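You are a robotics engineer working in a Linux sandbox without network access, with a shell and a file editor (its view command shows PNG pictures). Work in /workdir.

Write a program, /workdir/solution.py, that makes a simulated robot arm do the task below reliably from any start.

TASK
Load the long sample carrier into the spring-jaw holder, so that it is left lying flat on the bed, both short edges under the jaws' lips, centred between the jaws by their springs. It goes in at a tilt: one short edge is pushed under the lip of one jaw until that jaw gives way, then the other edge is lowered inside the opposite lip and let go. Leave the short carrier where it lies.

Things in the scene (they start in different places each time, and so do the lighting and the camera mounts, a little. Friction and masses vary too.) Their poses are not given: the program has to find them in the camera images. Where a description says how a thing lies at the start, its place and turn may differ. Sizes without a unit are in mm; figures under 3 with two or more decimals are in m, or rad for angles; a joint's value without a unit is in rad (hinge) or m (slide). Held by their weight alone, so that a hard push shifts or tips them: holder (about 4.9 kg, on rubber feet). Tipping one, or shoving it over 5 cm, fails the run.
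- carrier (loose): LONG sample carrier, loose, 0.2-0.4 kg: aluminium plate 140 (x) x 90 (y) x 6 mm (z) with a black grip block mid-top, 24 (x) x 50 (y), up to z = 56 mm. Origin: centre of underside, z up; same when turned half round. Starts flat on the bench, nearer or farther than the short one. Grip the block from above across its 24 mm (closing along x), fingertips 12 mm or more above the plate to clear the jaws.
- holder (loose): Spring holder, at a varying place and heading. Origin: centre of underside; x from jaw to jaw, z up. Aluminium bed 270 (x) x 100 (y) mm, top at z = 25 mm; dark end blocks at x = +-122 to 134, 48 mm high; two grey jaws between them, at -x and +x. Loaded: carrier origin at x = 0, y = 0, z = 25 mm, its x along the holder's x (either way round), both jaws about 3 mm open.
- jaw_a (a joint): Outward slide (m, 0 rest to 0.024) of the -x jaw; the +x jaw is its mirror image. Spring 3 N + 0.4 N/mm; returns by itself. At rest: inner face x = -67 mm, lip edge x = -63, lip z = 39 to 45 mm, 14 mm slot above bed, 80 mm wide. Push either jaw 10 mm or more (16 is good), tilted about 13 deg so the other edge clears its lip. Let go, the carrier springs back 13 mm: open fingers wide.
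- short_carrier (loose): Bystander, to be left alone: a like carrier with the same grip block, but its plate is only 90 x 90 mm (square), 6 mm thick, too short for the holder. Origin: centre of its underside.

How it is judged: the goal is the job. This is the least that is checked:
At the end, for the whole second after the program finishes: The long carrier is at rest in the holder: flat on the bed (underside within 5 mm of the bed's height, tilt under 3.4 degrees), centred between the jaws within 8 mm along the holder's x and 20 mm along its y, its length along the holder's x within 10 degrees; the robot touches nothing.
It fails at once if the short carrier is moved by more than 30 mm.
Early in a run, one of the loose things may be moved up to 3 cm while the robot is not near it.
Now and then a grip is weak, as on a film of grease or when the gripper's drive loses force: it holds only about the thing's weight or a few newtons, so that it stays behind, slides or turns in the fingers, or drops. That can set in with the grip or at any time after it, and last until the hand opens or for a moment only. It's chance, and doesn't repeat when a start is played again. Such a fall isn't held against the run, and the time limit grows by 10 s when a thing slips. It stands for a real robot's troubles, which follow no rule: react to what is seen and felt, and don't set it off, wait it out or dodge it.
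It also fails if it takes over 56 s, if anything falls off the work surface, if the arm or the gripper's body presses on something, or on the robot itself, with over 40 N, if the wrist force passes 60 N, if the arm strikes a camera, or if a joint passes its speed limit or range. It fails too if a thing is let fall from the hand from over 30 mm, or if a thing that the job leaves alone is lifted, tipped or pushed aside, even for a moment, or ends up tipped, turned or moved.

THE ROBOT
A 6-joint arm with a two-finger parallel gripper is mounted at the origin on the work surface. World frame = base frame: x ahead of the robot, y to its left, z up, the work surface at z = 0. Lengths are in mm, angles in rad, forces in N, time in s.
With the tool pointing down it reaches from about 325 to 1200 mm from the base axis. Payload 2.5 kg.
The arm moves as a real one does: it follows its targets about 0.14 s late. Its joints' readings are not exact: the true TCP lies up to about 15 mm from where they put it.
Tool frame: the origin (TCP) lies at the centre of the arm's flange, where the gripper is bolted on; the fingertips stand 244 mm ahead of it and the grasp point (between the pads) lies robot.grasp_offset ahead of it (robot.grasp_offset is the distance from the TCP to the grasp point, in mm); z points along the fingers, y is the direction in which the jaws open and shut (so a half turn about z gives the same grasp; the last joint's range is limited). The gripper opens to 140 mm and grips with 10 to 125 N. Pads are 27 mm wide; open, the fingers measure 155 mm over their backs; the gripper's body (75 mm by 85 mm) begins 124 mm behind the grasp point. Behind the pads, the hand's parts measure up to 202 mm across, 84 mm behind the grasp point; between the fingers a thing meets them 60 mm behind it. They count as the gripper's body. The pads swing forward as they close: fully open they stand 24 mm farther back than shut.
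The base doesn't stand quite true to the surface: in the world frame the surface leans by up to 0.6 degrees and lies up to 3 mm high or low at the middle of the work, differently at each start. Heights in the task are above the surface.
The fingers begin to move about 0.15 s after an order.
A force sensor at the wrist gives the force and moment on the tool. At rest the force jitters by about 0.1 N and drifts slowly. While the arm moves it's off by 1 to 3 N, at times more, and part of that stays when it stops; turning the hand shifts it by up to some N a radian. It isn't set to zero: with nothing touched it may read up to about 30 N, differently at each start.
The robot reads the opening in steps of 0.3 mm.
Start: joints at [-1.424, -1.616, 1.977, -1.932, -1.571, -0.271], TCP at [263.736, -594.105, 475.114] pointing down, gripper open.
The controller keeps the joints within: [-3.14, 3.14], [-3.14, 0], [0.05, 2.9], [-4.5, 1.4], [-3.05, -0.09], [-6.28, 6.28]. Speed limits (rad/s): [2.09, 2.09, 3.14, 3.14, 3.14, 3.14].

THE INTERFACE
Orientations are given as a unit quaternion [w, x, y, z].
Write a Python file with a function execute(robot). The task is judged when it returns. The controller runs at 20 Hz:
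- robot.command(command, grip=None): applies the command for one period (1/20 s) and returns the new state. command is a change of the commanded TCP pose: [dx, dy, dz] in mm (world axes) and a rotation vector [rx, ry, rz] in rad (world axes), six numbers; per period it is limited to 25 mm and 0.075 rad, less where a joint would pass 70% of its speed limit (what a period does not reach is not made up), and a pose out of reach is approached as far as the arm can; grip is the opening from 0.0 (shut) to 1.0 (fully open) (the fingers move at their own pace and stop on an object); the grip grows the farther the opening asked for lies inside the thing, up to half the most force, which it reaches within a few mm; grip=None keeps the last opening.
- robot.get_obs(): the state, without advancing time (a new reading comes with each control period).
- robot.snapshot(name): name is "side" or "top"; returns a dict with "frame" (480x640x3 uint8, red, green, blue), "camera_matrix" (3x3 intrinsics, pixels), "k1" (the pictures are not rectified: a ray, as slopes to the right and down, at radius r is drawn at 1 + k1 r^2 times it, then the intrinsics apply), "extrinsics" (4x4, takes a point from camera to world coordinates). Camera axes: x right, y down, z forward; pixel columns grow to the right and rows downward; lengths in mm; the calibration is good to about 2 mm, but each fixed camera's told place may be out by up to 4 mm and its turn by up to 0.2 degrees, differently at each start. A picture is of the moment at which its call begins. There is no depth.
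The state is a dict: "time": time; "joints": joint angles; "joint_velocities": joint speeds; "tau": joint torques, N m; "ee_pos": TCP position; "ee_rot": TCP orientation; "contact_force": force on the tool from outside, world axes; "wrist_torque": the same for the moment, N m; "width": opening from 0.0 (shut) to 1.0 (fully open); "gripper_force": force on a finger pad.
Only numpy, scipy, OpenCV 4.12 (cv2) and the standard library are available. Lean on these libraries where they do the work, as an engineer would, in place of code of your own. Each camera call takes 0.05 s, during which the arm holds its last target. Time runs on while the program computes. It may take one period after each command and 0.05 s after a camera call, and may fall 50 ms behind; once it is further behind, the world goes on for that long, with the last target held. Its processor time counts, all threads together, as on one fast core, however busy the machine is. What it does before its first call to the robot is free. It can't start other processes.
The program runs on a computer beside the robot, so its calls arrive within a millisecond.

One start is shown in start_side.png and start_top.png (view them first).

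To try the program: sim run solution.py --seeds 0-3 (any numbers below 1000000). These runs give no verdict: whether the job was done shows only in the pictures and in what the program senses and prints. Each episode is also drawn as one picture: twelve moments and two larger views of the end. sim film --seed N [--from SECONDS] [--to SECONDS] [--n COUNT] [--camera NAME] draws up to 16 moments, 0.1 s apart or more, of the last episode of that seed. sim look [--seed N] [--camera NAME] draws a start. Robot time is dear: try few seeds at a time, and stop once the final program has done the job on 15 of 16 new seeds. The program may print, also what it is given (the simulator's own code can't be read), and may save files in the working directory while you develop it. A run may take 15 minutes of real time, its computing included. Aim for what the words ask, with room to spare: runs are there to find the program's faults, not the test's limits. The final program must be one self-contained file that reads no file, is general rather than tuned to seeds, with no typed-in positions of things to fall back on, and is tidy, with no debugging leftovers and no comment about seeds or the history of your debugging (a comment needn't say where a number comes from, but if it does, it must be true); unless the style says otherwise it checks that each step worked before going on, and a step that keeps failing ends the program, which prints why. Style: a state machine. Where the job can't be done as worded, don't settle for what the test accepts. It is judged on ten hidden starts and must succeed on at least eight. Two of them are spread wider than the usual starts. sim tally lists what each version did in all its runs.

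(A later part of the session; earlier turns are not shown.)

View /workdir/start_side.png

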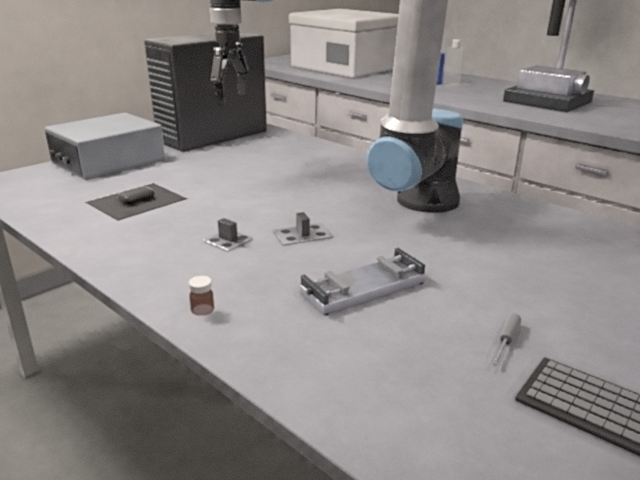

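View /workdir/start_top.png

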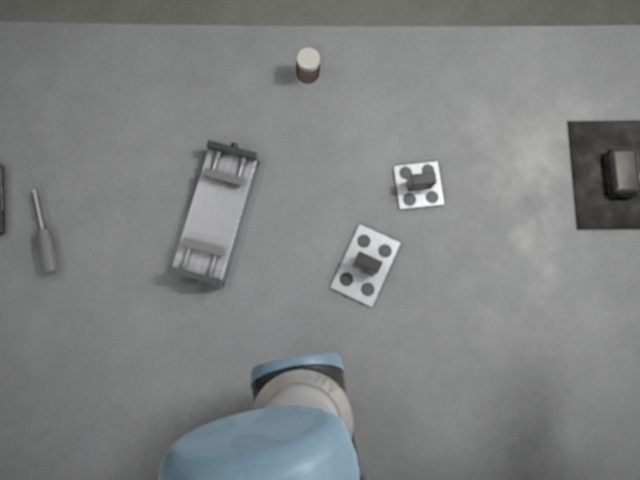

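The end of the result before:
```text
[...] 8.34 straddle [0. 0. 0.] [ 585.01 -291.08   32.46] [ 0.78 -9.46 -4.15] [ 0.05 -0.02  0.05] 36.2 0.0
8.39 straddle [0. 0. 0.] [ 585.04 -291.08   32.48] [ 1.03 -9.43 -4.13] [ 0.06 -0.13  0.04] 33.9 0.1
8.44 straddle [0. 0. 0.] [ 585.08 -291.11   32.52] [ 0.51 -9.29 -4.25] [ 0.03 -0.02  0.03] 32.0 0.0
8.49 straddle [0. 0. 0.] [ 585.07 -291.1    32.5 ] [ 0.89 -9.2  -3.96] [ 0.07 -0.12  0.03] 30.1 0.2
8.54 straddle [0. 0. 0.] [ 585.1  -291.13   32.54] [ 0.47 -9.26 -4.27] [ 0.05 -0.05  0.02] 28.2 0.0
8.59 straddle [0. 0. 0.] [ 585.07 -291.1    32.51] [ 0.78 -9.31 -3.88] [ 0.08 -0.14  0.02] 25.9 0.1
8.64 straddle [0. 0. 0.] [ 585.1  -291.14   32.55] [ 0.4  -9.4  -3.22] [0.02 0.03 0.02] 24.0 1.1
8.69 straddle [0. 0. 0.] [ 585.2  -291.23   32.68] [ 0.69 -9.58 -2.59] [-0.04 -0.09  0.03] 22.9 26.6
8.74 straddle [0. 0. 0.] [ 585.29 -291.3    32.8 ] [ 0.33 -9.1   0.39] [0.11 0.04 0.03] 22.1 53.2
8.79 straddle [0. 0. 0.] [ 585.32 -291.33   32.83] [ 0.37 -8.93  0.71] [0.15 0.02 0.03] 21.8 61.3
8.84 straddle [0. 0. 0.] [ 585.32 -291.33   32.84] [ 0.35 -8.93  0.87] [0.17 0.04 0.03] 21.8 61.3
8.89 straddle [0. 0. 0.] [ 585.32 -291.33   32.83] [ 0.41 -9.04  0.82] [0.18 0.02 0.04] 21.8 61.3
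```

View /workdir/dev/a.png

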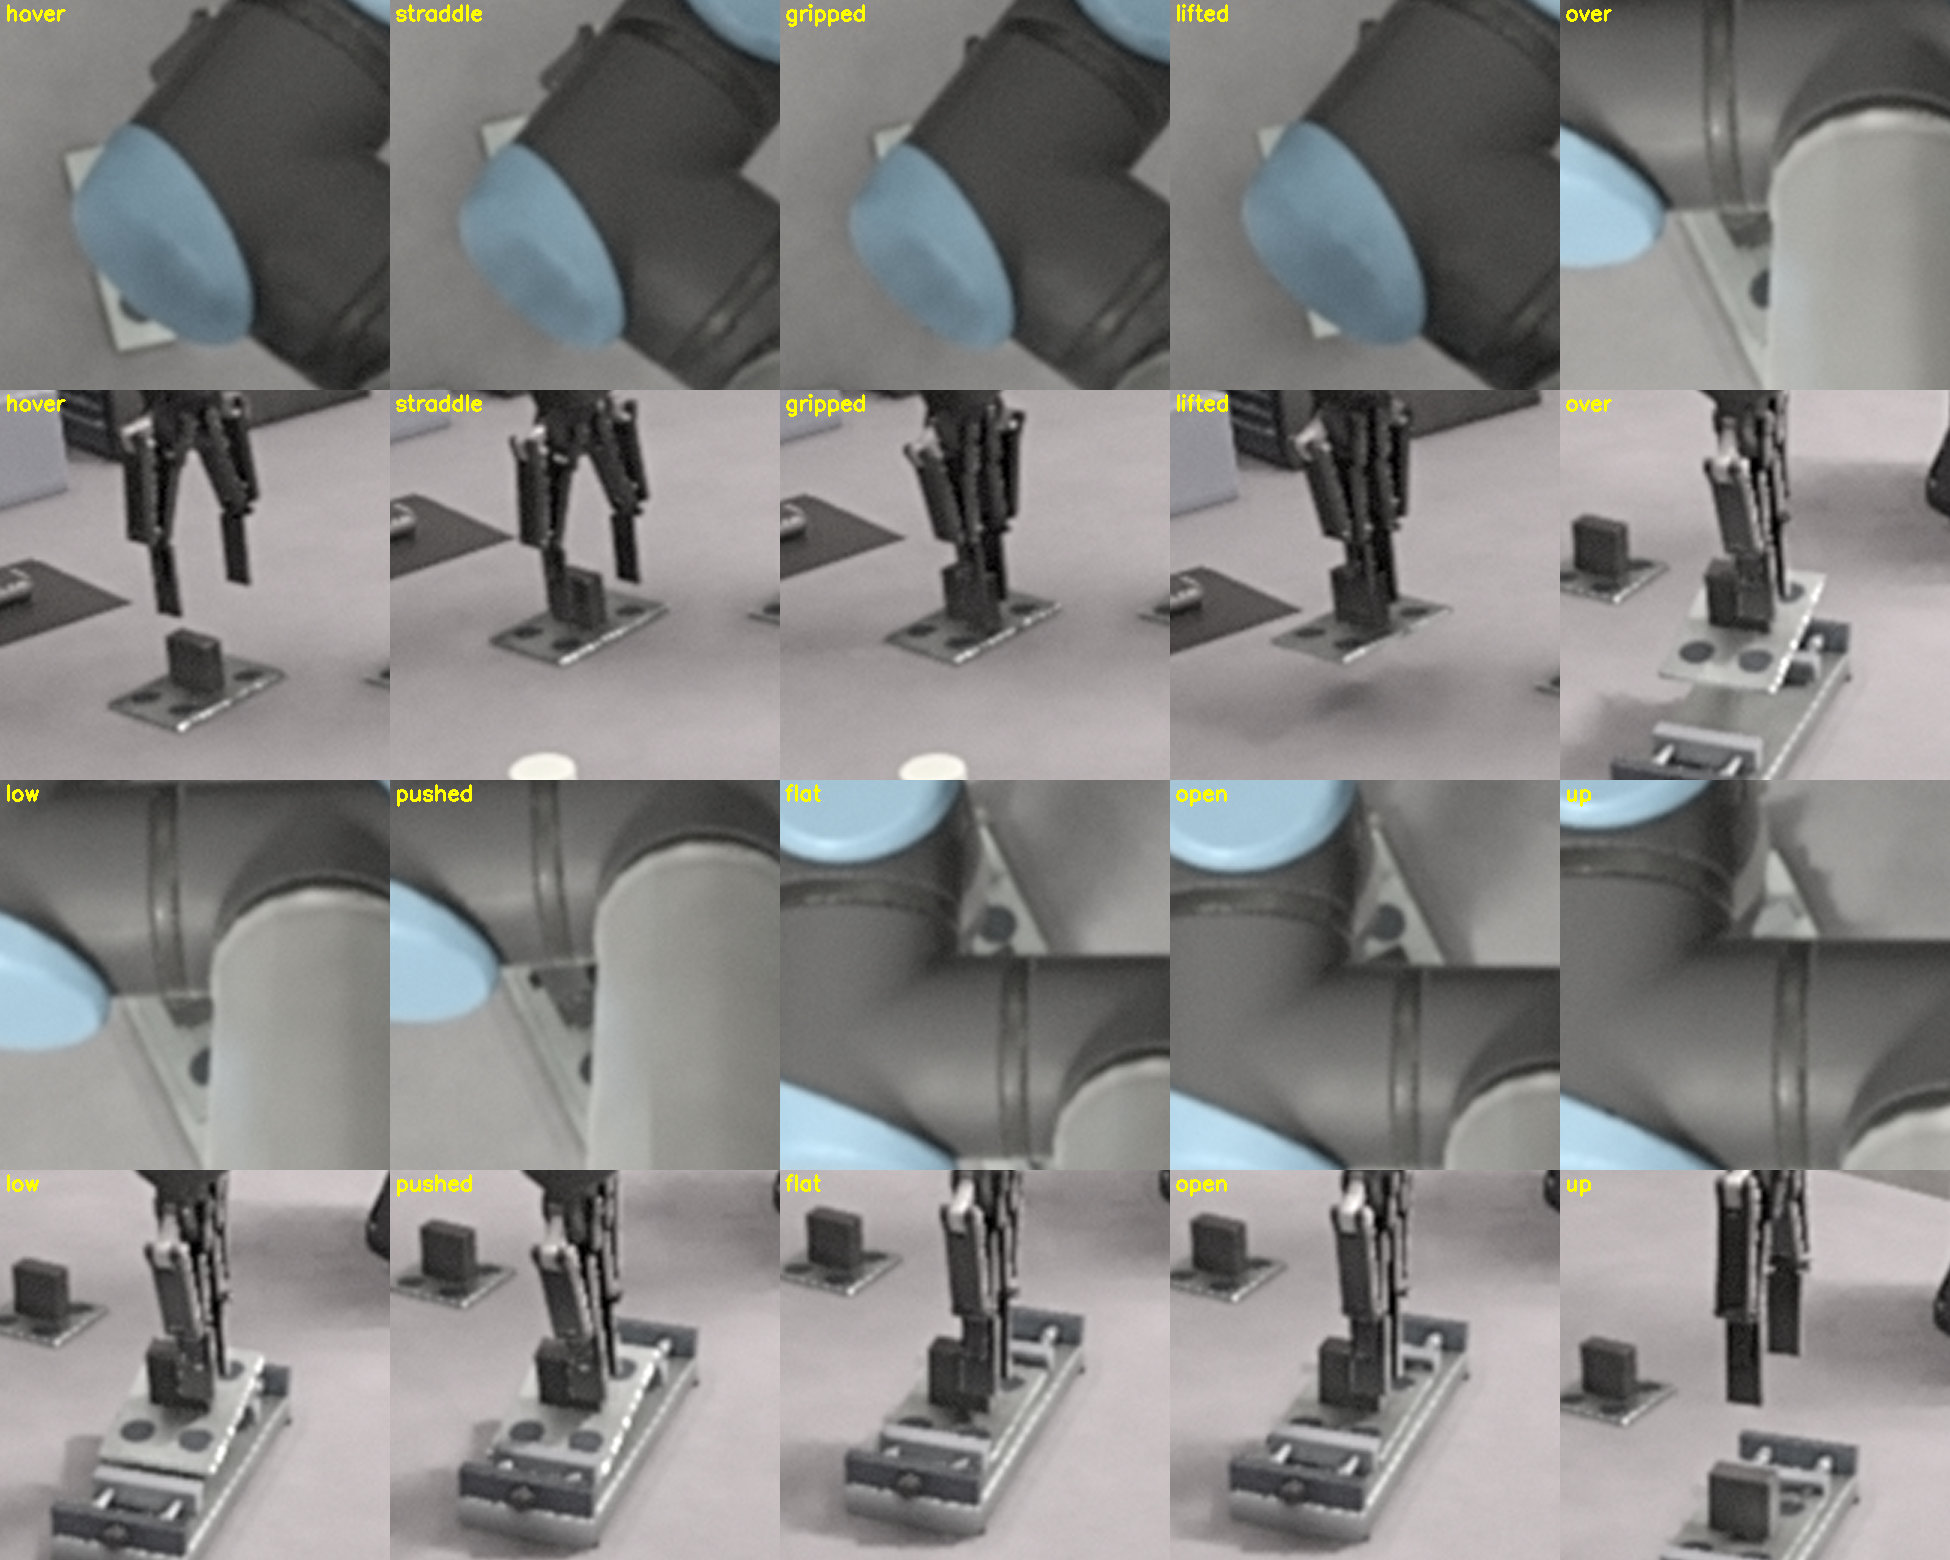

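```bash
cd /workdir; cat > solution.py <<'E'
"""Load the long sample carrier into the spring-jaw holder.

The things are found by fitting their outlines to the two cameras' pictures. The arm's own
position error is measured at the first grasp (height by touch, the rest by sight of the
fingers), and the bed and the jaw are found by touch. A step that fails puts the carrier
down, and the job resumes from wherever the cameras then find it.

Lengths are in mm, angles in rad, forces in N. Poses are 4x4 matrices in the bench frame:
the world as the top camera sees it, with the work surface at z = 0.
"""
import itertools
from collections import Counter

import cv2
import numpy as np
from scipy.optimize import least_squares
from scipy.spatial.transform import Rotation

# ---------------------------------------------------------------- dimensions and settings

PLATE_TOP, HALF_LENGTH, DISC_RADIUS = 6.0, 70.0, 12.0
BED_TOP, LIP_EDGE, JAW_FACE = 25.0, 63.0, 67.0
FULL_OPENING, FINGER_REACH, FINGER_LINK = 140.0, 244.0, 100.0
PERIOD = 0.05

OPENING = 80.0                  # of the fingers around the grip block
GRIP_HEIGHT = PLATE_TOP + 19    # of the fingertips over the carrier's underside
HOVER_HEIGHT = 95.0             # of the fingertips over the carrier's underside
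CARRY_HEIGHT = 85.0             # of the carrier's underside over the bench
ENTRY_TILT = np.radians(13)
ENTRY_X = 46.0                  # the low edge meets the bed here, clear of both lips
SLOT_GAP = 3.0                  # between the low edge and the bed during the push
JAW_PUSH = 16.0
SLIP_ROOM = 30.0                # a carrier that is still held hangs at most this much lower
MAX_FAILURES = 3                # of any one step

# ---------------------------------------------------------------- geometry

X, Y, Z = np.eye(3)


def pose(position=(0, 0, 0), rotvec=(0, 0, 0)):
    T = np.eye(4)
    T[:3, :3] = Rotation.from_rotvec(np.asarray(rotvec, float)).as_matrix()
    T[:3, 3] = position
    return T


def inv(T):
    return np.linalg.inv(T)


def apply(T, points):
    return np.asarray(points, float) @ T[:3, :3].T + T[:3, 3]


def difference(a, b):
    """The shift and the rotation vector, in bench axes, that take pose a to pose b."""
    return b[:3, 3] - a[:3, 3], Rotation.from_matrix(b[:3, :3] @ a[:3, :3].T).as_rotvec()


def heading(T):
    return np.arctan2(T[1, 0], T[0, 0])


def tilt(T):
    return np.arccos(np.clip(T[2, 2], -1, 1))


def facing(T, direction):
    """T or its half turn, whichever has its x axis towards `direction`."""
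    return T if T[:3, 0] @ direction >= 0 else T @ pose(rotvec=np.pi * Z)


def turned(T, axis, degrees, pivot=(0, 0, 0)):
    """T turned about one of its own axes by each of the angles."""
    return [T @ pose(pivot, axis * angle) @ inv(pose(pivot)) for angle in np.radians(degrees)]


def lattice(*reaches, step=3.0):
    return np.array(list(itertools.product(*[np.arange(-(r // step), r // step + 1) * step for r in reaches])))


def tip_retreat(opening):
    """How much farther back than when shut the fingertips stand."""
    return FINGER_LINK - np.sqrt(FINGER_LINK ** 2 - (0.464 * opening) ** 2)


# ---------------------------------------------------------------- models

DARK, PLAIN, SCREEN = "dark", "plain", "screen"


class Model:
    """Boxes (x range, y range, z range, look) and the centres of dark discs.

    A DARK box is darker than what lies around it, a PLAIN one merely differs from it, and
    a SCREEN only hides things.
    """

    def __init__(self, boxes, discs=()):
        self.boxes = [(np.sort(np.array(ranges, float).T, axis=0), look) for *ranges, look in boxes]
        self.discs = np.array(discs, float)

    def outline(self, eye):
        """Outline points seen from `eye`. Rows: place (3), tangent (3), inner point (3), dark (1)."""
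        rows = []
        overhead = eye[2] > np.hypot(*eye[:2])      # from above, side faces mirror their surroundings
        for corners, look in self.boxes:
            if look == SCREEN:
                continue
            silhouette = look == DARK and not overhead
            front = [eye < corners[0], eye > corners[1]]
            inner = corners.mean(0)
            if not silhouette:
                inner[2] = corners[1, 2]
            for axis, i, j in itertools.product(range(3), (0, 1), (0, 1)):
                a, b = (axis + 1) % 3, (axis + 2) % 3
                if not (front[i][a] != front[j][b] if silhouette else (2, 1) in ((a, i), (b, j))):
                    continue
                low, high = corners[:, axis]
                count = max(int((high - low) / (5 if look == DARK else 10)), 2)
                for s in np.linspace(low + 3, high - 3, count):
                    place = np.empty(3)
                    place[[axis, a, b]] = s, corners[i, a], corners[j, b]
                    rows.append([*place, *(X, Y, Z)[axis], *inner, look == DARK])
        for centre, angle in itertools.product(self.discs, np.arange(20) * np.pi / 10):
            c, s = np.cos(angle), np.sin(angle)
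            rows.append([*(centre + DISC_RADIUS * np.array([c, s, 0])), -s, c, 0, *centre, True])
        rows = np.array(rows)
        return rows[~self.hides(rows[:, :3], eye)]

    def hides(self, points, eye):
        hidden = np.zeros(len(points), bool)
        for corners, _ in self.boxes:
            t = ((corners + [[0.2], [-0.2]])[:, None] - points) / (eye - points + 1e-9)
            hidden |= np.maximum(t.min(0).max(1), 0) < t.max(0).min(1)
        return hidden


def carrier_model(half_length, disc_x):
    return Model([((-half_length, half_length), (-45, 45), (0, PLATE_TOP), PLAIN),
                  ((-12, 12), (-25, 25), (PLATE_TOP, 56), DARK)],
                 [(x, y, PLATE_TOP + 0.5) for x in (-disc_x, disc_x) for y in (-23, 23)])


def finger_model(opening):
    inside, tip = opening / 2, tip_retreat(opening)
    return Model([((s * inside, s * (inside + 7.5)), (-13.5, 13.5), (tip, tip + 65), DARK) for s in (-1, 1)]
                 + [((-inside - 35, inside + 35), (-18, 18), (tip + 60, FINGER_REACH), SCREEN)])


CARRIER = carrier_model(HALF_LENGTH, 42)
SHORT_CARRIER = carrier_model(45, 28)
HOLDER = Model([((-135, 135), (-50, 50), (4, BED_TOP), PLAIN)]
               + [((122 * s, 134 * s), (-50, 50), (BED_TOP, 48), DARK) for s in (-1, 1)]
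               + [((LIP_EDGE * s, 79 * s), (-40, 40), (39, 45), PLAIN) for s in (-1, 1)]
               + [((JAW_FACE * s, 79 * s), (-40, 40), (BED_TOP, 39), SCREEN) for s in (-1, 1)])
OPEN_FINGERS, GRIPPING_FINGERS = finger_model(OPENING), finger_model(24)

# ---------------------------------------------------------------- vision

# How far a fit may stray from its guess, along and about the model's own axes (0: not at all).
FLAT = (50, 50, 0, 0, 0, 1)
SHIFT_ONLY = (50, 50, 0, 0, 0, 0)
IN_HAND = (3, 3, 10, 0.3, 0, 0)
FREE = (50, 50, 50, 1, 1, 1)


class View:
    """One calibrated picture. `shift` corrects the camera's told place."""

    def __init__(self, shot, shift=0.0):
        extrinsics = np.asarray(shot["extrinsics"])
        self.K, self.k1 = np.asarray(shot["camera_matrix"]), shot["k1"]
        self.R, self.eye = extrinsics[:3, :3], extrinsics[:3, 3] + shift
        grey = cv2.cvtColor(shot["frame"], cv2.COLOR_RGB2GRAY).astype(np.float32)
        self.grey = cv2.GaussianBlur(grey, (0, 0), 0.6)
        log = np.log(cv2.GaussianBlur(grey, (0, 0), 1.0) + 5)
        self.gradient = np.dstack([cv2.Sobel(log, -1, *d, scale=1 / 8) for d in ((1, 0), (0, 1))])

    def project(self, points):
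        local = (points - self.eye) @ self.R
        slope = local[..., :2] / local[..., 2:]
        slope = slope * (1 + self.k1 * (slope ** 2).sum(-1, keepdims=True))
        return slope * np.diag(self.K)[:2] + self.K[:2, 2]

    def sample(self, pixels):
        return cv2.remap(self.grey, pixels.astype(np.float32), None, cv2.INTER_CUBIC,
                         borderMode=cv2.BORDER_REPLICATE).clip(0)

    def outline(self, model, T, screens):
        """The model's outline points that none of the (model, pose) pairs in `screens` hides."""
        rows = model.outline(apply(inv(T), self.eye))
        for other, at in screens:
            rows = rows[~other.hides(apply(inv(at) @ T, rows[:, :3]), apply(inv(at), self.eye))]
        return rows

    def draw(self, rows, T):
        """Pixels of outline points, and their outward normals in the picture."""
        pixel = self.project(apply(T, rows[:, :3]))
        along = self.project(apply(T, rows[:, :3] + rows[:, 3:6])) - pixel
        normal = along[:, ::-1] * [1, -1] / np.linalg.norm(along, axis=1, keepdims=True)
        outward = pixel - self.project(apply(T, rows[:, 6:9]))
        return pixel, normal * np.sign((normal * outward).sum(1, keepdims=True) + 1e-9)

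    def edge_scores(self, rows, T, offsets):
        """How well the outline lies on edges when T is moved by each of the offsets."""
        if len(rows) == 0:
            return np.zeros(len(offsets))
        pixel, normal = self.draw(rows, T)
        points = apply(T, rows[:, :3])
        per_mm = np.array([self.project(points + axis) - pixel for axis in (X, Y, Z)])
        moved = (pixel + np.tensordot(offsets, per_mm, 1)).astype(np.float32)
        gradient = cv2.remap(self.gradient, moved, None, cv2.INTER_LINEAR)
        across = gradient[..., 0] * normal[:, 0] + gradient[..., 1] * normal[:, 1]
        return np.tanh(np.where(rows[:, 9] > 0, across, np.abs(across)) / 0.12).mean(1)

    def find_edges(self, rows, T, reach):
        """The edge within `reach` pixels of each outline point: pixel, normal, strength, distance."""
        pixel, normal = self.draw(rows, T)
        steps = np.arange(-reach - 1, reach + 1.01, 0.25)
        profile = self.sample(pixel[:, None] + steps[:, None] * normal[:, None])
        rise = (profile[:, 8:] - profile[:, :-8]) / (profile.mean(1, keepdims=True) + 5)
        rise = np.where(rows[:, 9:] > 0, rise, np.abs(rise))
        steps = steps[4:-4]
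        best = (rise * (1 - 0.3 * (steps / reach) ** 2)).argmax(1)
        strength = np.clip(rise[np.arange(len(rows)), best] / 0.25, 0, 1) * (np.abs(steps[best]) < reach)
        return pixel + steps[best, None] * normal, normal, strength, steps[best]


def candidates(model, views, height, count=3):
    """Level poses at which the model's dark marks, at `height`, match a plan view of the bench."""
    cell = 4.0
    grid = np.stack(np.meshgrid(np.arange(200, 1050, cell), np.arange(-600, 600, cell), [height]), -1)[:, :, 0]
    plan = np.mean([np.log(view.sample(view.project(grid)) + 5) for view in views], 0)
    u, v = np.meshgrid(*[np.arange(-14, 15) * cell] * 2)

    def mean_over(mask):
        return cv2.filter2D(plan, -1, (mask / mask.sum()).astype(np.float32))

    def shifted(image, offset):
        return cv2.warpAffine(image, np.c_[np.eye(2), -offset[:2] / cell], image.shape[::-1],
                              borderMode=cv2.BORDER_REPLICATE)

    radius = np.hypot(u, v)
    darkness, marks = mean_over((radius > 14) & (radius < 20)) - mean_over(radius < 10), model.discs
    best, best_angle = np.zeros_like(plan), np.zeros_like(plan)
    for angle in np.radians(np.arange(-90, 90, 4)):
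        turn = pose(rotvec=Z * angle)
        if model is HOLDER:                         # its marks are the two end blocks
            x, y = np.moveaxis(np.dstack([u, v]) @ turn[:2, :2], -1, 0)
            bar = mean_over((np.abs(x) < 7) & (np.abs(y) < 48))
            darkness = np.minimum(shifted(bar, 30 * turn[:, 0]), shifted(bar, -30 * turn[:, 0])) - bar
            marks = [128 * X, -128 * X]
        score = np.min([shifted(darkness, mark) for mark in apply(turn, marks)], axis=0)
        best_angle[score > best] = angle
        best = np.maximum(best, score)
    found = []
    for _ in range(count):
        col, row = cv2.minMaxLoc(best)[3]
        found.append(pose([*grid[row, col, :2], 0], Z * best_angle[row, col]))
        cv2.circle(best, (col, row), 8, 0, -1)
    return found


def best_of(results):
    return max(results, key=lambda result: result[1])


def scan(model, guesses, offsets, views, screens=()):
    """The best of all the guesses moved by all the offsets, and its score."""
    outlines = [view.outline(model, guesses[len(guesses) // 2], screens)[::2] for view in views]
    results = []
    for guess in guesses:
        score = np.mean([v.edge_scores(rows, guess, offsets) for v, rows in zip(views, outlines)], 0)
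        results.append((pose(offsets[score.argmax()]) @ guess, score.max()))
    return best_of(results)


def fit(model, guess, views, spread, screens=(), reaches=(3, 2, 2)):
    """Pull a pose onto the nearby edges. Returns it and the share of its dark outline on an edge."""
    spread = np.array(spread, float)
    free = spread > 0

    def moved(values):
        step = np.zeros(6)
        step[free] = values * np.repeat([1, 0.01], 3)[free]
        return guess @ pose(step[:3], step[3:]), step[free] / spread[free]

    def residuals(values):
        T, stray = moved(values)
        parts = [3 * stray]
        for view, rows, (target, normal, strength, _) in zip(views, outlines, edges):
            miss = ((view.project(apply(T, rows[:, :3])) - target) * normal).sum(1)
            parts.append(strength * (0.5 + 0.5 * rows[:, 9]) * np.arcsinh(2 * miss) / 2)
        return np.concatenate(parts)

    outlines = [view.outline(model, guess, screens) for view in views]
    if min(rows[:, 9].sum() for rows in outlines) < 12:
        return guess, 0.0
    values, T = np.zeros(free.sum()), guess
    for reach in reaches:
        edges = [view.find_edges(rows, T, reach) for view, rows in zip(views, outlines)]
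        values = least_squares(residuals, values, method="lm", max_nfev=60, xtol=1e-3).x
        T = moved(values)[0]
    edges = [view.find_edges(rows[rows[:, 9] > 0], T, 2) for view, rows in zip(views, outlines)]
    return T, np.mean([np.mean(strength * (np.abs(miss) <= 1)) for _, _, strength, miss in edges])


def search_flat(model, guess, views, reach, screens=()):
    """Find a thing that stands on the bench within `reach` of the guess."""
    T, _ = scan(model, turned(guess, Z, np.arange(-15, 16, 2.5)), lattice(reach, reach, 0), views, screens)
    return fit(model, T, views, FLAT, screens, reaches=(2, 2, 2))


def search_anyhow(guess, top, side, screens):
    """Find the carrier, possibly raised and tilted, on the top camera's ray through the guess."""
    ray = top.eye - guess[:3, 3]
    offsets = (np.arange(0, 64, 4)[:, None, None] * ray / ray[2] + lattice(6, 6, 0)).reshape(-1, 3)
    tilts = np.arange(-32, 33, 8)
    guesses = [T for pitched in turned(guess, Y, tilts) for T in turned(pitched, X, tilts)]
    T, _ = scan(CARRIER, guesses, offsets, [top, side])
    T, _ = fit(CARRIER, T, [top, side], FREE, screens)
    return fit(CARRIER, T, [top, side], FREE, screens, reaches=(2, 2))


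# ---------------------------------------------------------------- motion


class StepFailed(Exception):
    pass


def require(condition, reason):
    if not condition:
        raise StepFailed(reason)


class Arm:
    """Moves the hand frame: origin between the shut fingertips, x the closing direction, z up."""

    TOOL = np.array([[0, -1, 0, 0], [-1, 0, 0, 0], [0, 0, -1, FINGER_REACH], [0, 0, 0, 1]])

    def __init__(self, robot):
        self.robot, self.obs = robot, robot.get_obs()
        self.error = np.zeros(3)                    # true place minus reported place
        self.target = self.hand
        self.carrying = False

    @property
    def hand(self):
        T = pose(self.obs["ee_pos"] + self.error)
        T[:3, :3] = Rotation.from_quat(self.obs["ee_rot"], scalar_first=True).as_matrix()
        return T @ inv(self.TOOL)

    @property
    def force(self):
        return np.asarray(self.obs["contact_force"])

    @property
    def opening(self):
        return self.obs["width"] * FULL_OPENING

    def correct(self, shift):
        """Take note that the hand really lies `shift` from where it was believed to be."""
        self.error = self.error + shift
        self.target = pose(shift) @ self.target

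    def step(self, target, opening=None):
        command = np.concatenate(difference(self.target @ self.TOOL, target @ self.TOOL))
        self.obs = self.robot.command(command, None if opening is None else opening / FULL_OPENING)
        self.target = target
        if self.carrying and self.opening < 12:
            self.carrying = False
            raise StepFailed("the carrier slipped out of the fingers")

    def settle(self):
        """Wait for the arm to come to rest. Returns the force at rest."""
        forces = []
        for count in range(20):
            before = self.hand
            self.step(self.target)
            forces.append(self.force)
            if count >= 3 and np.linalg.norm(difference(before, self.hand)[0]) < 0.1:
                break
        return np.mean(forces[-3:], 0)

    def set_fingers(self, opening):
        for count in range(30):
            before = self.opening
            self.step(self.target, opening)
            if count >= 5 and abs(self.opening - before) < 0.2:
                break

    def move(self, goal, speed=300.0, turn_speed=0.6, pivot=(0, 0, 0), max_force=15.0, opening=None):
        """Move smoothly at these mean speeds, `pivot` (hand frame) going straight; stop at a collision."""
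        start, first_force = self.target @ pose(pivot), self.force
        shift, turn = difference(start, goal @ pose(pivot))
        distance = max(np.linalg.norm(shift),
                       np.linalg.norm(difference(self.target @ self.TOOL, goal @ self.TOOL)[0]))
        duration = max(distance / speed, np.linalg.norm(turn) / turn_speed, np.sqrt(distance / 250))
        count = int(duration / PERIOD) + 2
        for share in (1 - np.cos(np.pi * np.arange(1, count + 1) / count)) / 2:
            T = pose(rotvec=turn * share) @ start
            T[:3, 3] = start[:3, 3] + shift * share
            self.step(T @ inv(pose(pivot)), opening)
            if np.linalg.norm(self.force - first_force) > max_force:
                self.step(self.hand)
                raise StepFailed("the hand met an unexpected resistance")

    def travel(self, goal, **options):
        """Move through free air and come to rest, making up what the controller's limits cut off."""
        for _ in range(3):
            self.move(goal, **options)
            self.settle()
            shift, turn = difference(self.hand, goal)
            if np.linalg.norm(shift) < 2 and np.linalg.norm(turn) < 0.01:
                return
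            self.target = self.hand
        raise StepFailed("the arm cannot reach the pose")

    def touch_down(self, depth, speed=16.0, threshold=3.5):
        """Lower the hand until it meets something, and stop there. Returns the hand's pose."""
        rest_force = self.settle()
        for _ in range(int(depth / (speed * PERIOD))):
            self.step(pose(-speed * PERIOD * Z) @ self.target)
            if self.force[2] - rest_force[2] > threshold:
                contact = pose((self.hand[2, 3] - self.target[2, 3]) * Z) @ self.target
                self.step(pose(0.5 * Z) @ contact)
                return contact
        raise StepFailed("nothing was felt under the hand")


# ---------------------------------------------------------------- the job


class Job:
    """The state machine. Each state is a method that returns the next one, or None at the end."""

    def __init__(self, robot):
        self.robot, self.arm = robot, Arm(robot)
        self.home = self.arm.hand                   # here the arm hides nothing from the cameras
        self.side_shift = np.zeros(3)               # brings the side camera into the bench frame
        self.holder = self.carrier = self.short = None
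        self.calibrated = False
        self.hold = None                            # the carrier's pose in the hand
        self.way_back = []                          # hand poses that lead to a place to put it down
        self.on_bench = True                        # the carrier was last put or seen flat on the bench
        self.slot_z = self.jaw_x = None             # where the low edge runs, and where it met the jaw

    def run(self):
        failures = Counter()
        state = self.find_things
        while state:
            try:
                state = state()
            except StepFailed as reason:
                print(f"{self.arm.obs['time']:.1f} s, {state.__name__}: {reason}")
                failures[state.__name__] += 1
                if failures[state.__name__] >= MAX_FAILURES:
                    print(f"Giving up: {state.__name__} failed {MAX_FAILURES} times ({reason}).")
                    return
                state = self.recovery_from(state)
        print(f"{self.arm.obs['time']:.1f} s: the carrier is loaded.")

    def recovery_from(self, state):
        if self.arm.carrying:
            return self.put_down
        if state in (self.find_things, self.inspect):
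            return state
        return self.inspect if state == self.approach else self.withdraw

    # ------------------------------------------------------------ helpers

    def view(self, name):
        return View(self.robot.snapshot(name), self.side_shift if name == "side" else 0.0)

    def held_pose(self):
        return self.arm.hand @ self.hold

    def low_edge(self, hand):
        """The place, in the holder's frame, of the bottom edge that goes in first."""
        return apply(inv(self.holder) @ hand @ self.hold, HALF_LENGTH * X)

    def hand_for(self, x, z, angle=ENTRY_TILT):
        """The hand's pose that puts that edge at (x, 0, z) in the holder, tilted by `angle`."""
        return self.holder @ pose([x, 0, z], angle * Y) @ pose(-HALF_LENGTH * X) @ inv(self.hold)

    def seated(self):
        """Whether the carrier was seen flat on the bed, between the jaws."""
        T = inv(self.holder) @ self.carrier
        return (abs(T[0, 3]) < 8 and abs(T[1, 3]) < 50 and abs(T[2, 3] - BED_TOP) < 6
                and tilt(T) < np.radians(4.5) and abs(heading(T)) < np.radians(15))

    def track(self, model, T, side, spread, screens):
        """Check a standing thing's pose in the side view, and follow it if it has been moved."""
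        found, support = fit(model, T, [side], spread, screens)
        moved, moved_support = search_flat(model, T, [side], 39, screens)
        if moved_support > support + 0.08:
            found, support = moved, moved_support
        require(support > 0.4, "a thing is no longer where it was seen")
        return found

    def check_hold(self, side):
        """Check by feel and by sight that the carrier still sits in the fingers as it was gripped."""
        self.check_grip()
        expected, screens = self.held_pose(), [(GRIPPING_FINGERS, self.arm.hand)]
        rolled = turned(expected, X, np.arange(-30, 31, 5), pivot=40 * Z)
        guess, _ = scan(CARRIER, rolled, lattice(3, 3, 15) - 9 * Z, [side], screens)
        seen, support = best_of([fit(CARRIER, T, [side], IN_HAND, screens) for T in (expected, guess)])
        shift, turn = difference(expected, seen)
        require(support > 0.4 and abs(shift[2]) < 8 and np.linalg.norm(turn) < np.radians(5),
                "the carrier has shifted in the fingers")

    def check_grip(self):
        require(17 < self.arm.opening < 28, "the fingers are not on the grip block")
        require(self.arm.obs["gripper_force"] > 25, "the grip is weak")

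    def detour(self, start, goal):
        """A waypoint, if one is needed, that keeps the carried plate from passing over the short one."""
        way, to_short = (goal - start)[:2, 3], (self.short - start)[:2, 3]
        share = way @ to_short / (way @ way + 1e-9)
        aside = share * way - to_short
        if not 0.1 < share < 0.9 or np.linalg.norm(aside) > 135:
            return []
        place = self.short[:2, 3] + 160 * aside / (np.linalg.norm(aside) + 1e-9)
        place *= max(1, 360 / np.linalg.norm(place))
        return [pose([*(place - start[:2, 3]), 0]) @ start]

    # ------------------------------------------------------------ states

    def find_things(self):
        """Find both carriers from above, align the side camera on them, then find the holder."""
        self.side_shift = np.zeros(3)
        top, side = self.view("top"), self.view("side")
        found, shifts, weights = [], [], []
        for model in (CARRIER, SHORT_CARRIER):
            T, support = best_of([fit(model, guess, [top], FLAT, reaches=(4, 3, 2))
                                  for guess in candidates(model, [top], PLATE_TOP)])
            require(support > 0.6, "a carrier cannot be found")
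            guess, _ = scan(model, [T], lattice(27, 27, 0), [side])
            from_side, support = fit(model, guess, [side], SHIFT_ONLY)
            found.append(T)
            shifts.append((T - from_side)[:3, 3])
            weights.append(support ** 4 + 1e-6)
        self.side_shift = np.average(shifts, 0, weights)
        side.eye = side.eye + self.side_shift
        holder, support = best_of([search_flat(HOLDER, guess, [top, side], 21)
                                   for guess in candidates(HOLDER, [top, side], 42)])
        require(support > 0.35, "the holder cannot be found")
        self.holder = facing(holder, holder[:3, 3])
        self.carrier, self.short = facing(found[0], self.holder[:3, 0]), found[1]
        return self.approach

    def approach(self):
        """Bring the open hand over the grip block, and look again at a carrier on the bench."""
        self.arm.travel(self.carrier @ pose(HOVER_HEIGHT * Z), opening=OPENING)
        if self.on_bench:
            before = self.carrier
            screens = [(HOLDER, self.holder), (SHORT_CARRIER, self.short), (OPEN_FINGERS, self.arm.hand)]
            self.carrier = self.track(CARRIER, before, self.view("side"), SHIFT_ONLY, screens)
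            shift, turn = difference(before, self.carrier)
            if np.linalg.norm(shift) > 6 or np.linalg.norm(turn) > 0.05:
                self.arm.travel(self.carrier @ pose(HOVER_HEIGHT * Z))
        return self.grasp if self.calibrated else self.calibrate

    def calibrate(self):
        """Measure the arm's error: touch the plate for its height, see the fingers for the rest."""
        arm = self.arm
        side, hover = self.view("side"), arm.hand
        touching = PLATE_TOP - tip_retreat(OPENING)
        arm.move(self.carrier @ pose((touching + 21) * Z), speed=120)
        rise = (touching - arm.touch_down(45)[2, 3]) * Z
        require(abs(rise[2]) < 21, "the fingers did not meet the plate at its height")
        arm.move(pose(15 * Z) @ arm.target)
        guess, _ = scan(OPEN_FINGERS, [pose(rise) @ hover], lattice(26, 26, 0, step=2), [side])
        fingers, support = fit(OPEN_FINGERS, guess, [side], SHIFT_ONLY)
        require(support > 0.4, "the fingers cannot be seen")
        arm.correct((fingers - hover)[:3, 3])
        self.calibrated = True
        return self.grasp

    def grasp(self):
        arm = self.arm
        self.hold = pose(-GRIP_HEIGHT * Z)
        arm.move(self.carrier @ inv(self.hold), speed=100)
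        arm.settle()
        arm.set_fingers(0)
        self.check_grip()
        arm.carrying, self.way_back = True, []
        return self.centre if self.seated() else self.lift

    def lift(self):
        arm = self.arm
        for end in (HALF_LENGTH * X, -HALF_LENGTH * X):     # first draw an edge out from under a lip
            x, y, z = apply(inv(self.holder) @ self.carrier, end)
            if LIP_EDGE - 8 < abs(x) < 95 and abs(y) < 85 and BED_TOP - 8 < z < BED_TOP + 10:
                arm.move(arm.target @ pose(2 * Z - end / HALF_LENGTH * (abs(x) - ENTRY_X)), speed=40)
                break
        start = arm.target
        height = CARRY_HEIGHT + HALF_LENGTH * np.sin(tilt(self.carrier)) - self.carrier[2, 3]
        arm.move(pose(height * Z) @ start, speed=100)
        self.way_back = [pose(SLIP_ROOM * Z) @ start]
        arm.settle()
        side = self.view("side")
        self.check_hold(side)
        self.track_holder(side)
        return self.carry

    def track_holder(self, side):
        screens = [(CARRIER, self.held_pose()), (GRIPPING_FINGERS, self.arm.hand)]
        self.holder = self.track(HOLDER, self.holder, side, FLAT, screens)

    def carry(self):
        """Take the carrier over the holder and tilt it."""
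        self.on_bench = False
        hover = self.hand_for(ENTRY_X, CARRY_HEIGHT - 10)
        self.way_back = [hover, self.hand_for(ENTRY_X, BED_TOP + SLIP_ROOM)]
        for waypoint in self.detour(self.arm.target, hover):
            self.arm.move(waypoint, speed=250)
        self.arm.travel(hover, speed=250)
        side = self.view("side")
        self.check_hold(side)
        self.track_holder(side)
        return self.find_bed

    def find_bed(self):
        arm = self.arm
        self.way_back = []
        arm.move(self.hand_for(ENTRY_X, BED_TOP + 13), speed=80)
        bed = self.low_edge(arm.touch_down(26))[2]
        require(abs(bed - BED_TOP) < 9, "the carrier did not meet the bed at its height")
        self.check_grip()
        self.slot_z = bed + SLOT_GAP
        arm.move(self.hand_for(ENTRY_X, self.slot_z))
        return self.push_jaw

    def push_jaw(self):
        """Slide the low edge under the lip and on, until the jaw has given way far enough."""
        arm, along, speed = self.arm, self.holder[:3, 0], 20.0
        self.way_back = [arm.target]
        rest_force, self.jaw_x = arm.settle(), None
        for x in np.arange(ENTRY_X, JAW_FACE + JAW_PUSH + 12, speed * PERIOD):
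            arm.step(self.hand_for(x, self.slot_z))
            push = (rest_force - arm.force) @ along
            require(np.linalg.norm(arm.force - rest_force) < 16, "the carrier jammed at the jaw")
            if push < 1.8:
                self.jaw_x = None
            elif self.jaw_x is None:
                self.jaw_x = self.low_edge(arm.hand)[0]
            elif x >= self.jaw_x + JAW_PUSH:
                break
        push = (rest_force - arm.settle()) @ along
        require(self.jaw_x is not None and 7 < push < 13.5, f"the jaw's spring is not felt ({push:.1f} N)")
        return self.lower

    def lower(self):
        """Swing the other edge down inside its lip, and set the plate on the bed."""
        arm = self.arm
        self.way_back.insert(0, arm.target)
        level = self.hand_for(self.low_edge(arm.target)[0], self.slot_z, 0)
        arm.move(level, turn_speed=0.2, pivot=apply(self.hold, HALF_LENGTH * X), max_force=10)
        self.way_back = []
        contact = arm.touch_down(SLOT_GAP + 6, speed=8, threshold=2.5)
        arm.move(pose(Z) @ contact)
        return self.ease_back

    def ease_back(self):
        """Let the jaw's spring bring the carrier back to the middle, its other edge under the lip."""
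        level_z = self.low_edge(self.arm.target)[2]
        self.arm.move(self.hand_for(self.jaw_x + HALF_LENGTH - JAW_FACE, level_z, 0), speed=25, max_force=20)
        return self.release

    def centre(self):
        """Slide a carrier that is seated, but off the middle line, along the jaws."""
        self.arm.move(self.hand_for(HALF_LENGTH, self.low_edge(self.arm.target)[2] + 1, 0), speed=25, max_force=20)
        return self.release

    def put_down(self):
        """Bring a badly held carrier back to rest on something, so that it can be gripped anew."""
        while self.way_back:
            self.arm.move(self.way_back.pop(0), speed=100, turn_speed=0.3, max_force=20)
        self.arm.move(pose(2 * Z) @ self.arm.target, max_force=40)
        self.arm.touch_down(SLIP_ROOM + 35, speed=22, threshold=4.5)
        return self.release

    def release(self):
        self.arm.settle()
        self.arm.carrying = False
        self.arm.set_fingers(OPENING)
        require(self.arm.opening > OPENING - 10, "the fingers did not open")
        return self.withdraw

    def withdraw(self):
        """Raise the empty hand clear of the carrier."""
        arm = self.arm
        if arm.opening > 12:
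            arm.set_fingers(OPENING)
        arm.move(arm.target @ pose(np.clip(150 - arm.target[2, 3], 20, 75) * Z), speed=150, max_force=30)
        return self.approach if self.on_bench else self.inspect

    def inspect(self):
        """Stand aside and see where the carrier lies; the job is done if it is loaded."""
        self.arm.travel(pose(self.arm.error) @ self.home, opening=OPENING)
        top, side = self.view("top"), self.view("side")
        holder, support = search_flat(HOLDER, self.holder, [top, side], 39)
        require(support > 0.35, "the holder cannot be found")
        self.holder = holder
        screens = [(HOLDER, holder), (SHORT_CARRIER, self.short)]
        results = []
        for guess in candidates(CARRIER, [top], PLATE_TOP, count=5):
            results.append(search_anyhow(guess, top, side, screens))
            if results[-1][1] > 0.7:
                break
        carrier, support = best_of(results)
        require(support > 0.55, "the carrier cannot be found upright")
        self.on_bench = carrier[2, 3] < 5 and tilt(carrier) < np.radians(4)
        if self.on_bench:
            carrier, _ = fit(CARRIER, pose([*carrier[:2, 3], 0], heading(carrier) * Z), [top], FLAT)
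        self.carrier = facing(carrier, holder[:3, 0])
        T = inv(holder) @ self.carrier
        if self.seated() and abs(T[1, 3]) < 10 and abs(heading(T)) < np.radians(5):
            return None
        require(tilt(carrier) < np.radians(40), "the carrier lies too steeply to be gripped")
        return self.approach


def execute(robot):
    cv2.setNumThreads(1)
    Job(robot).run()
E
cat > dev/rec.py <<'E'

# ---- development recorder
import pickle as _pk, time as _tm, traceback as _tb, sys as _sys
class _Rec:
    def __init__(s, r): s.r=r; s.log=[]; s.shots=[]; s.tag=''; s.t0=0; s.seen=Counter(); s.inject=None
    def get_obs(s): return s.r.get_obs()
    def command(s, c, grip=None):
        if s.inject: grip=s.inject(s,grip)
        o=s.r.command(c, grip); s.log.append((np.array(c), grip, o, s.tag)); return o
    def snapshot(s, n):
        d=s.r.snapshot(n); s.shots.append((n, d, s.r.get_obs(), s.tag)); return d
_notes=[]
_require=require
def require(c,why):
    L=_sys._getframe(1); v=L.f_locals; n=L.f_code.co_name
    if n=='check_hold': _notes.append('hold s%.2f %s %s'%(v['support'],v['shift'],np.degrees(v['turn'])))
    if n=='track': _notes.append('track s%.2f %s %.1f'%(v['support'],(v['found']-v['T'])[:2,3],np.degrees(heading(v['found'])-heading(v['T']))))
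    if n=='calibrate' and 'fingers' in v: _notes.append('err s%.2f %s'%(v['support'],(v['fingers']-v['hover'])[:3,3]))
    if n=='find_bed': _notes.append('bed %.1f'%v['bed'])
    if n=='push_jaw' and 'spring' in why: _notes.append('jaw %s F%.1f'%(v['self'].jaw_x and round(v['self'].jaw_x,1),v['push']))
    if n in('inspect','find_things') and 'found' in why: _notes.append('s%.2f'%v['support'])
    _require(c,why)
INJECT=None
def execute(robot):
    cv2.setNumThreads(1)
    r=_Rec(robot); r.inject=INJECT
    np.set_printoptions(precision=1,suppress=True,linewidth=200)
    def wrap(name):
        f=getattr(Job,name)
        def g(self):
            r.tag=name; r.t0=len(r.log); r.seen[name]+=1; _notes.append('|%s %.1f'%(name,robot.get_obs()['time']))
            try: return f(self)
            finally:
                if name=='inspect':
                    T=inv(self.holder)@self.carrier; _notes.append('REL %s %s'%(T[:3,3],np.degrees(difference(np.eye(4),T)[1])))
                if name=='find_things' and self.holder is not None: _notes.append('C%s %.0f H%s %.0f'%(self.carrier[:2,3],np.degrees(heading(self.carrier)),self.holder[:2,3],np.degrees(heading(self.holder))))
        g.__name__=name; setattr(Job,name,g)
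    for n in 'find_things approach calibrate grasp lift carry find_bed push_jaw lower ease_back centre put_down release withdraw inspect'.split(): wrap(n)
    try: Job(r).run()
    except Exception: print(_tb.format_exc())
    print(' '.join(_notes))
    f='/workdir/dev/log_%d.pkl'%(_tm.time_ns()//1000%10**11)
    _pk.dump((r.log,r.shots),open(f,'wb')); print(f)
E
cat > dev/off.py <<'E'
import sys,glob,pickle,time;sys.path.insert(0,'.')
from solution import *
np.set_printoptions(precision=1,suppress=True,linewidth=200)
class R:
    def __init__(s,d,o): s.d=d;s.o=o
    def get_obs(s): return s.o
    def snapshot(s,n): return s.d[n]
def crop(v,shot,m,T,R=45,s=6,screens=()):
    c=v.project(T[:3,3]+[0,0,20]);M=np.array([[s,0,s*(R-c[0])],[0,s,s*(R-c[1])]])
    im=cv2.warpAffine(shot['frame'][...,::-1].copy(),M,(2*R*s,2*R*s),flags=cv2.INTER_CUBIC)
    r=v.outline(m,T,screens)
    for p,sg in zip(v.project(apply(T,r[:,:3])),r[:,9]): cv2.circle(im,tuple(np.round(M@[*p,1]).astype(int).tolist()),1,(0,255,0) if sg else (0,0,255),-1)
    return im
if __name__=='__main__':
  ims=[]
  for f,zt in (('dev/log_15187819926.pkl',9.6),('dev/log_15187186704.pkl',6.5)):
    log,sh=pickle.load(open(f,'rb'));r=R({n:d for n,d,_,_ in sh[:2]},sh[0][2]);j=Job(r);j.find_things()
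    S={(n,t):(d,o) for n,d,o,t in sh}
    d,j.arm.obs=S['side','hover'];side=View(d,j.side_shift);hover=j.arm.hand
    rise=(6-tip_retreat(80)-zt)*Z
    g,_=scan(OPEN_FINGERS,[pose(rise)@hover],lattice(26,26,0,step=2),[side]);F,s=fit(OPEN_FINGERS,g,[side],SHIFT_ONLY);print(s,(F-hover)[:3,3])
    row=[crop(side,d,OPEN_FINGERS,F)];j.arm.error=(F-hover)[:3,3]
    d,j.arm.obs=S['side','straddle'];row.append(crop(View(d,j.side_shift),d,OPEN_FINGERS,j.arm.hand))
    d,j.arm.obs=S['side','up'];row.append(crop(View(d,j.side_shift),d,finger_model(84),j.arm.hand));ims.append(np.hstack(row))
  cv2.imwrite('dev/a.png',np.vstack(ims))
E
python3 dev/off.py
```

View /workdir/dev/a.png

```text
0.9168811 [ -2.5   1.6 -10.7]
0.85714287 [-7.8  9.5 -7.6]
```

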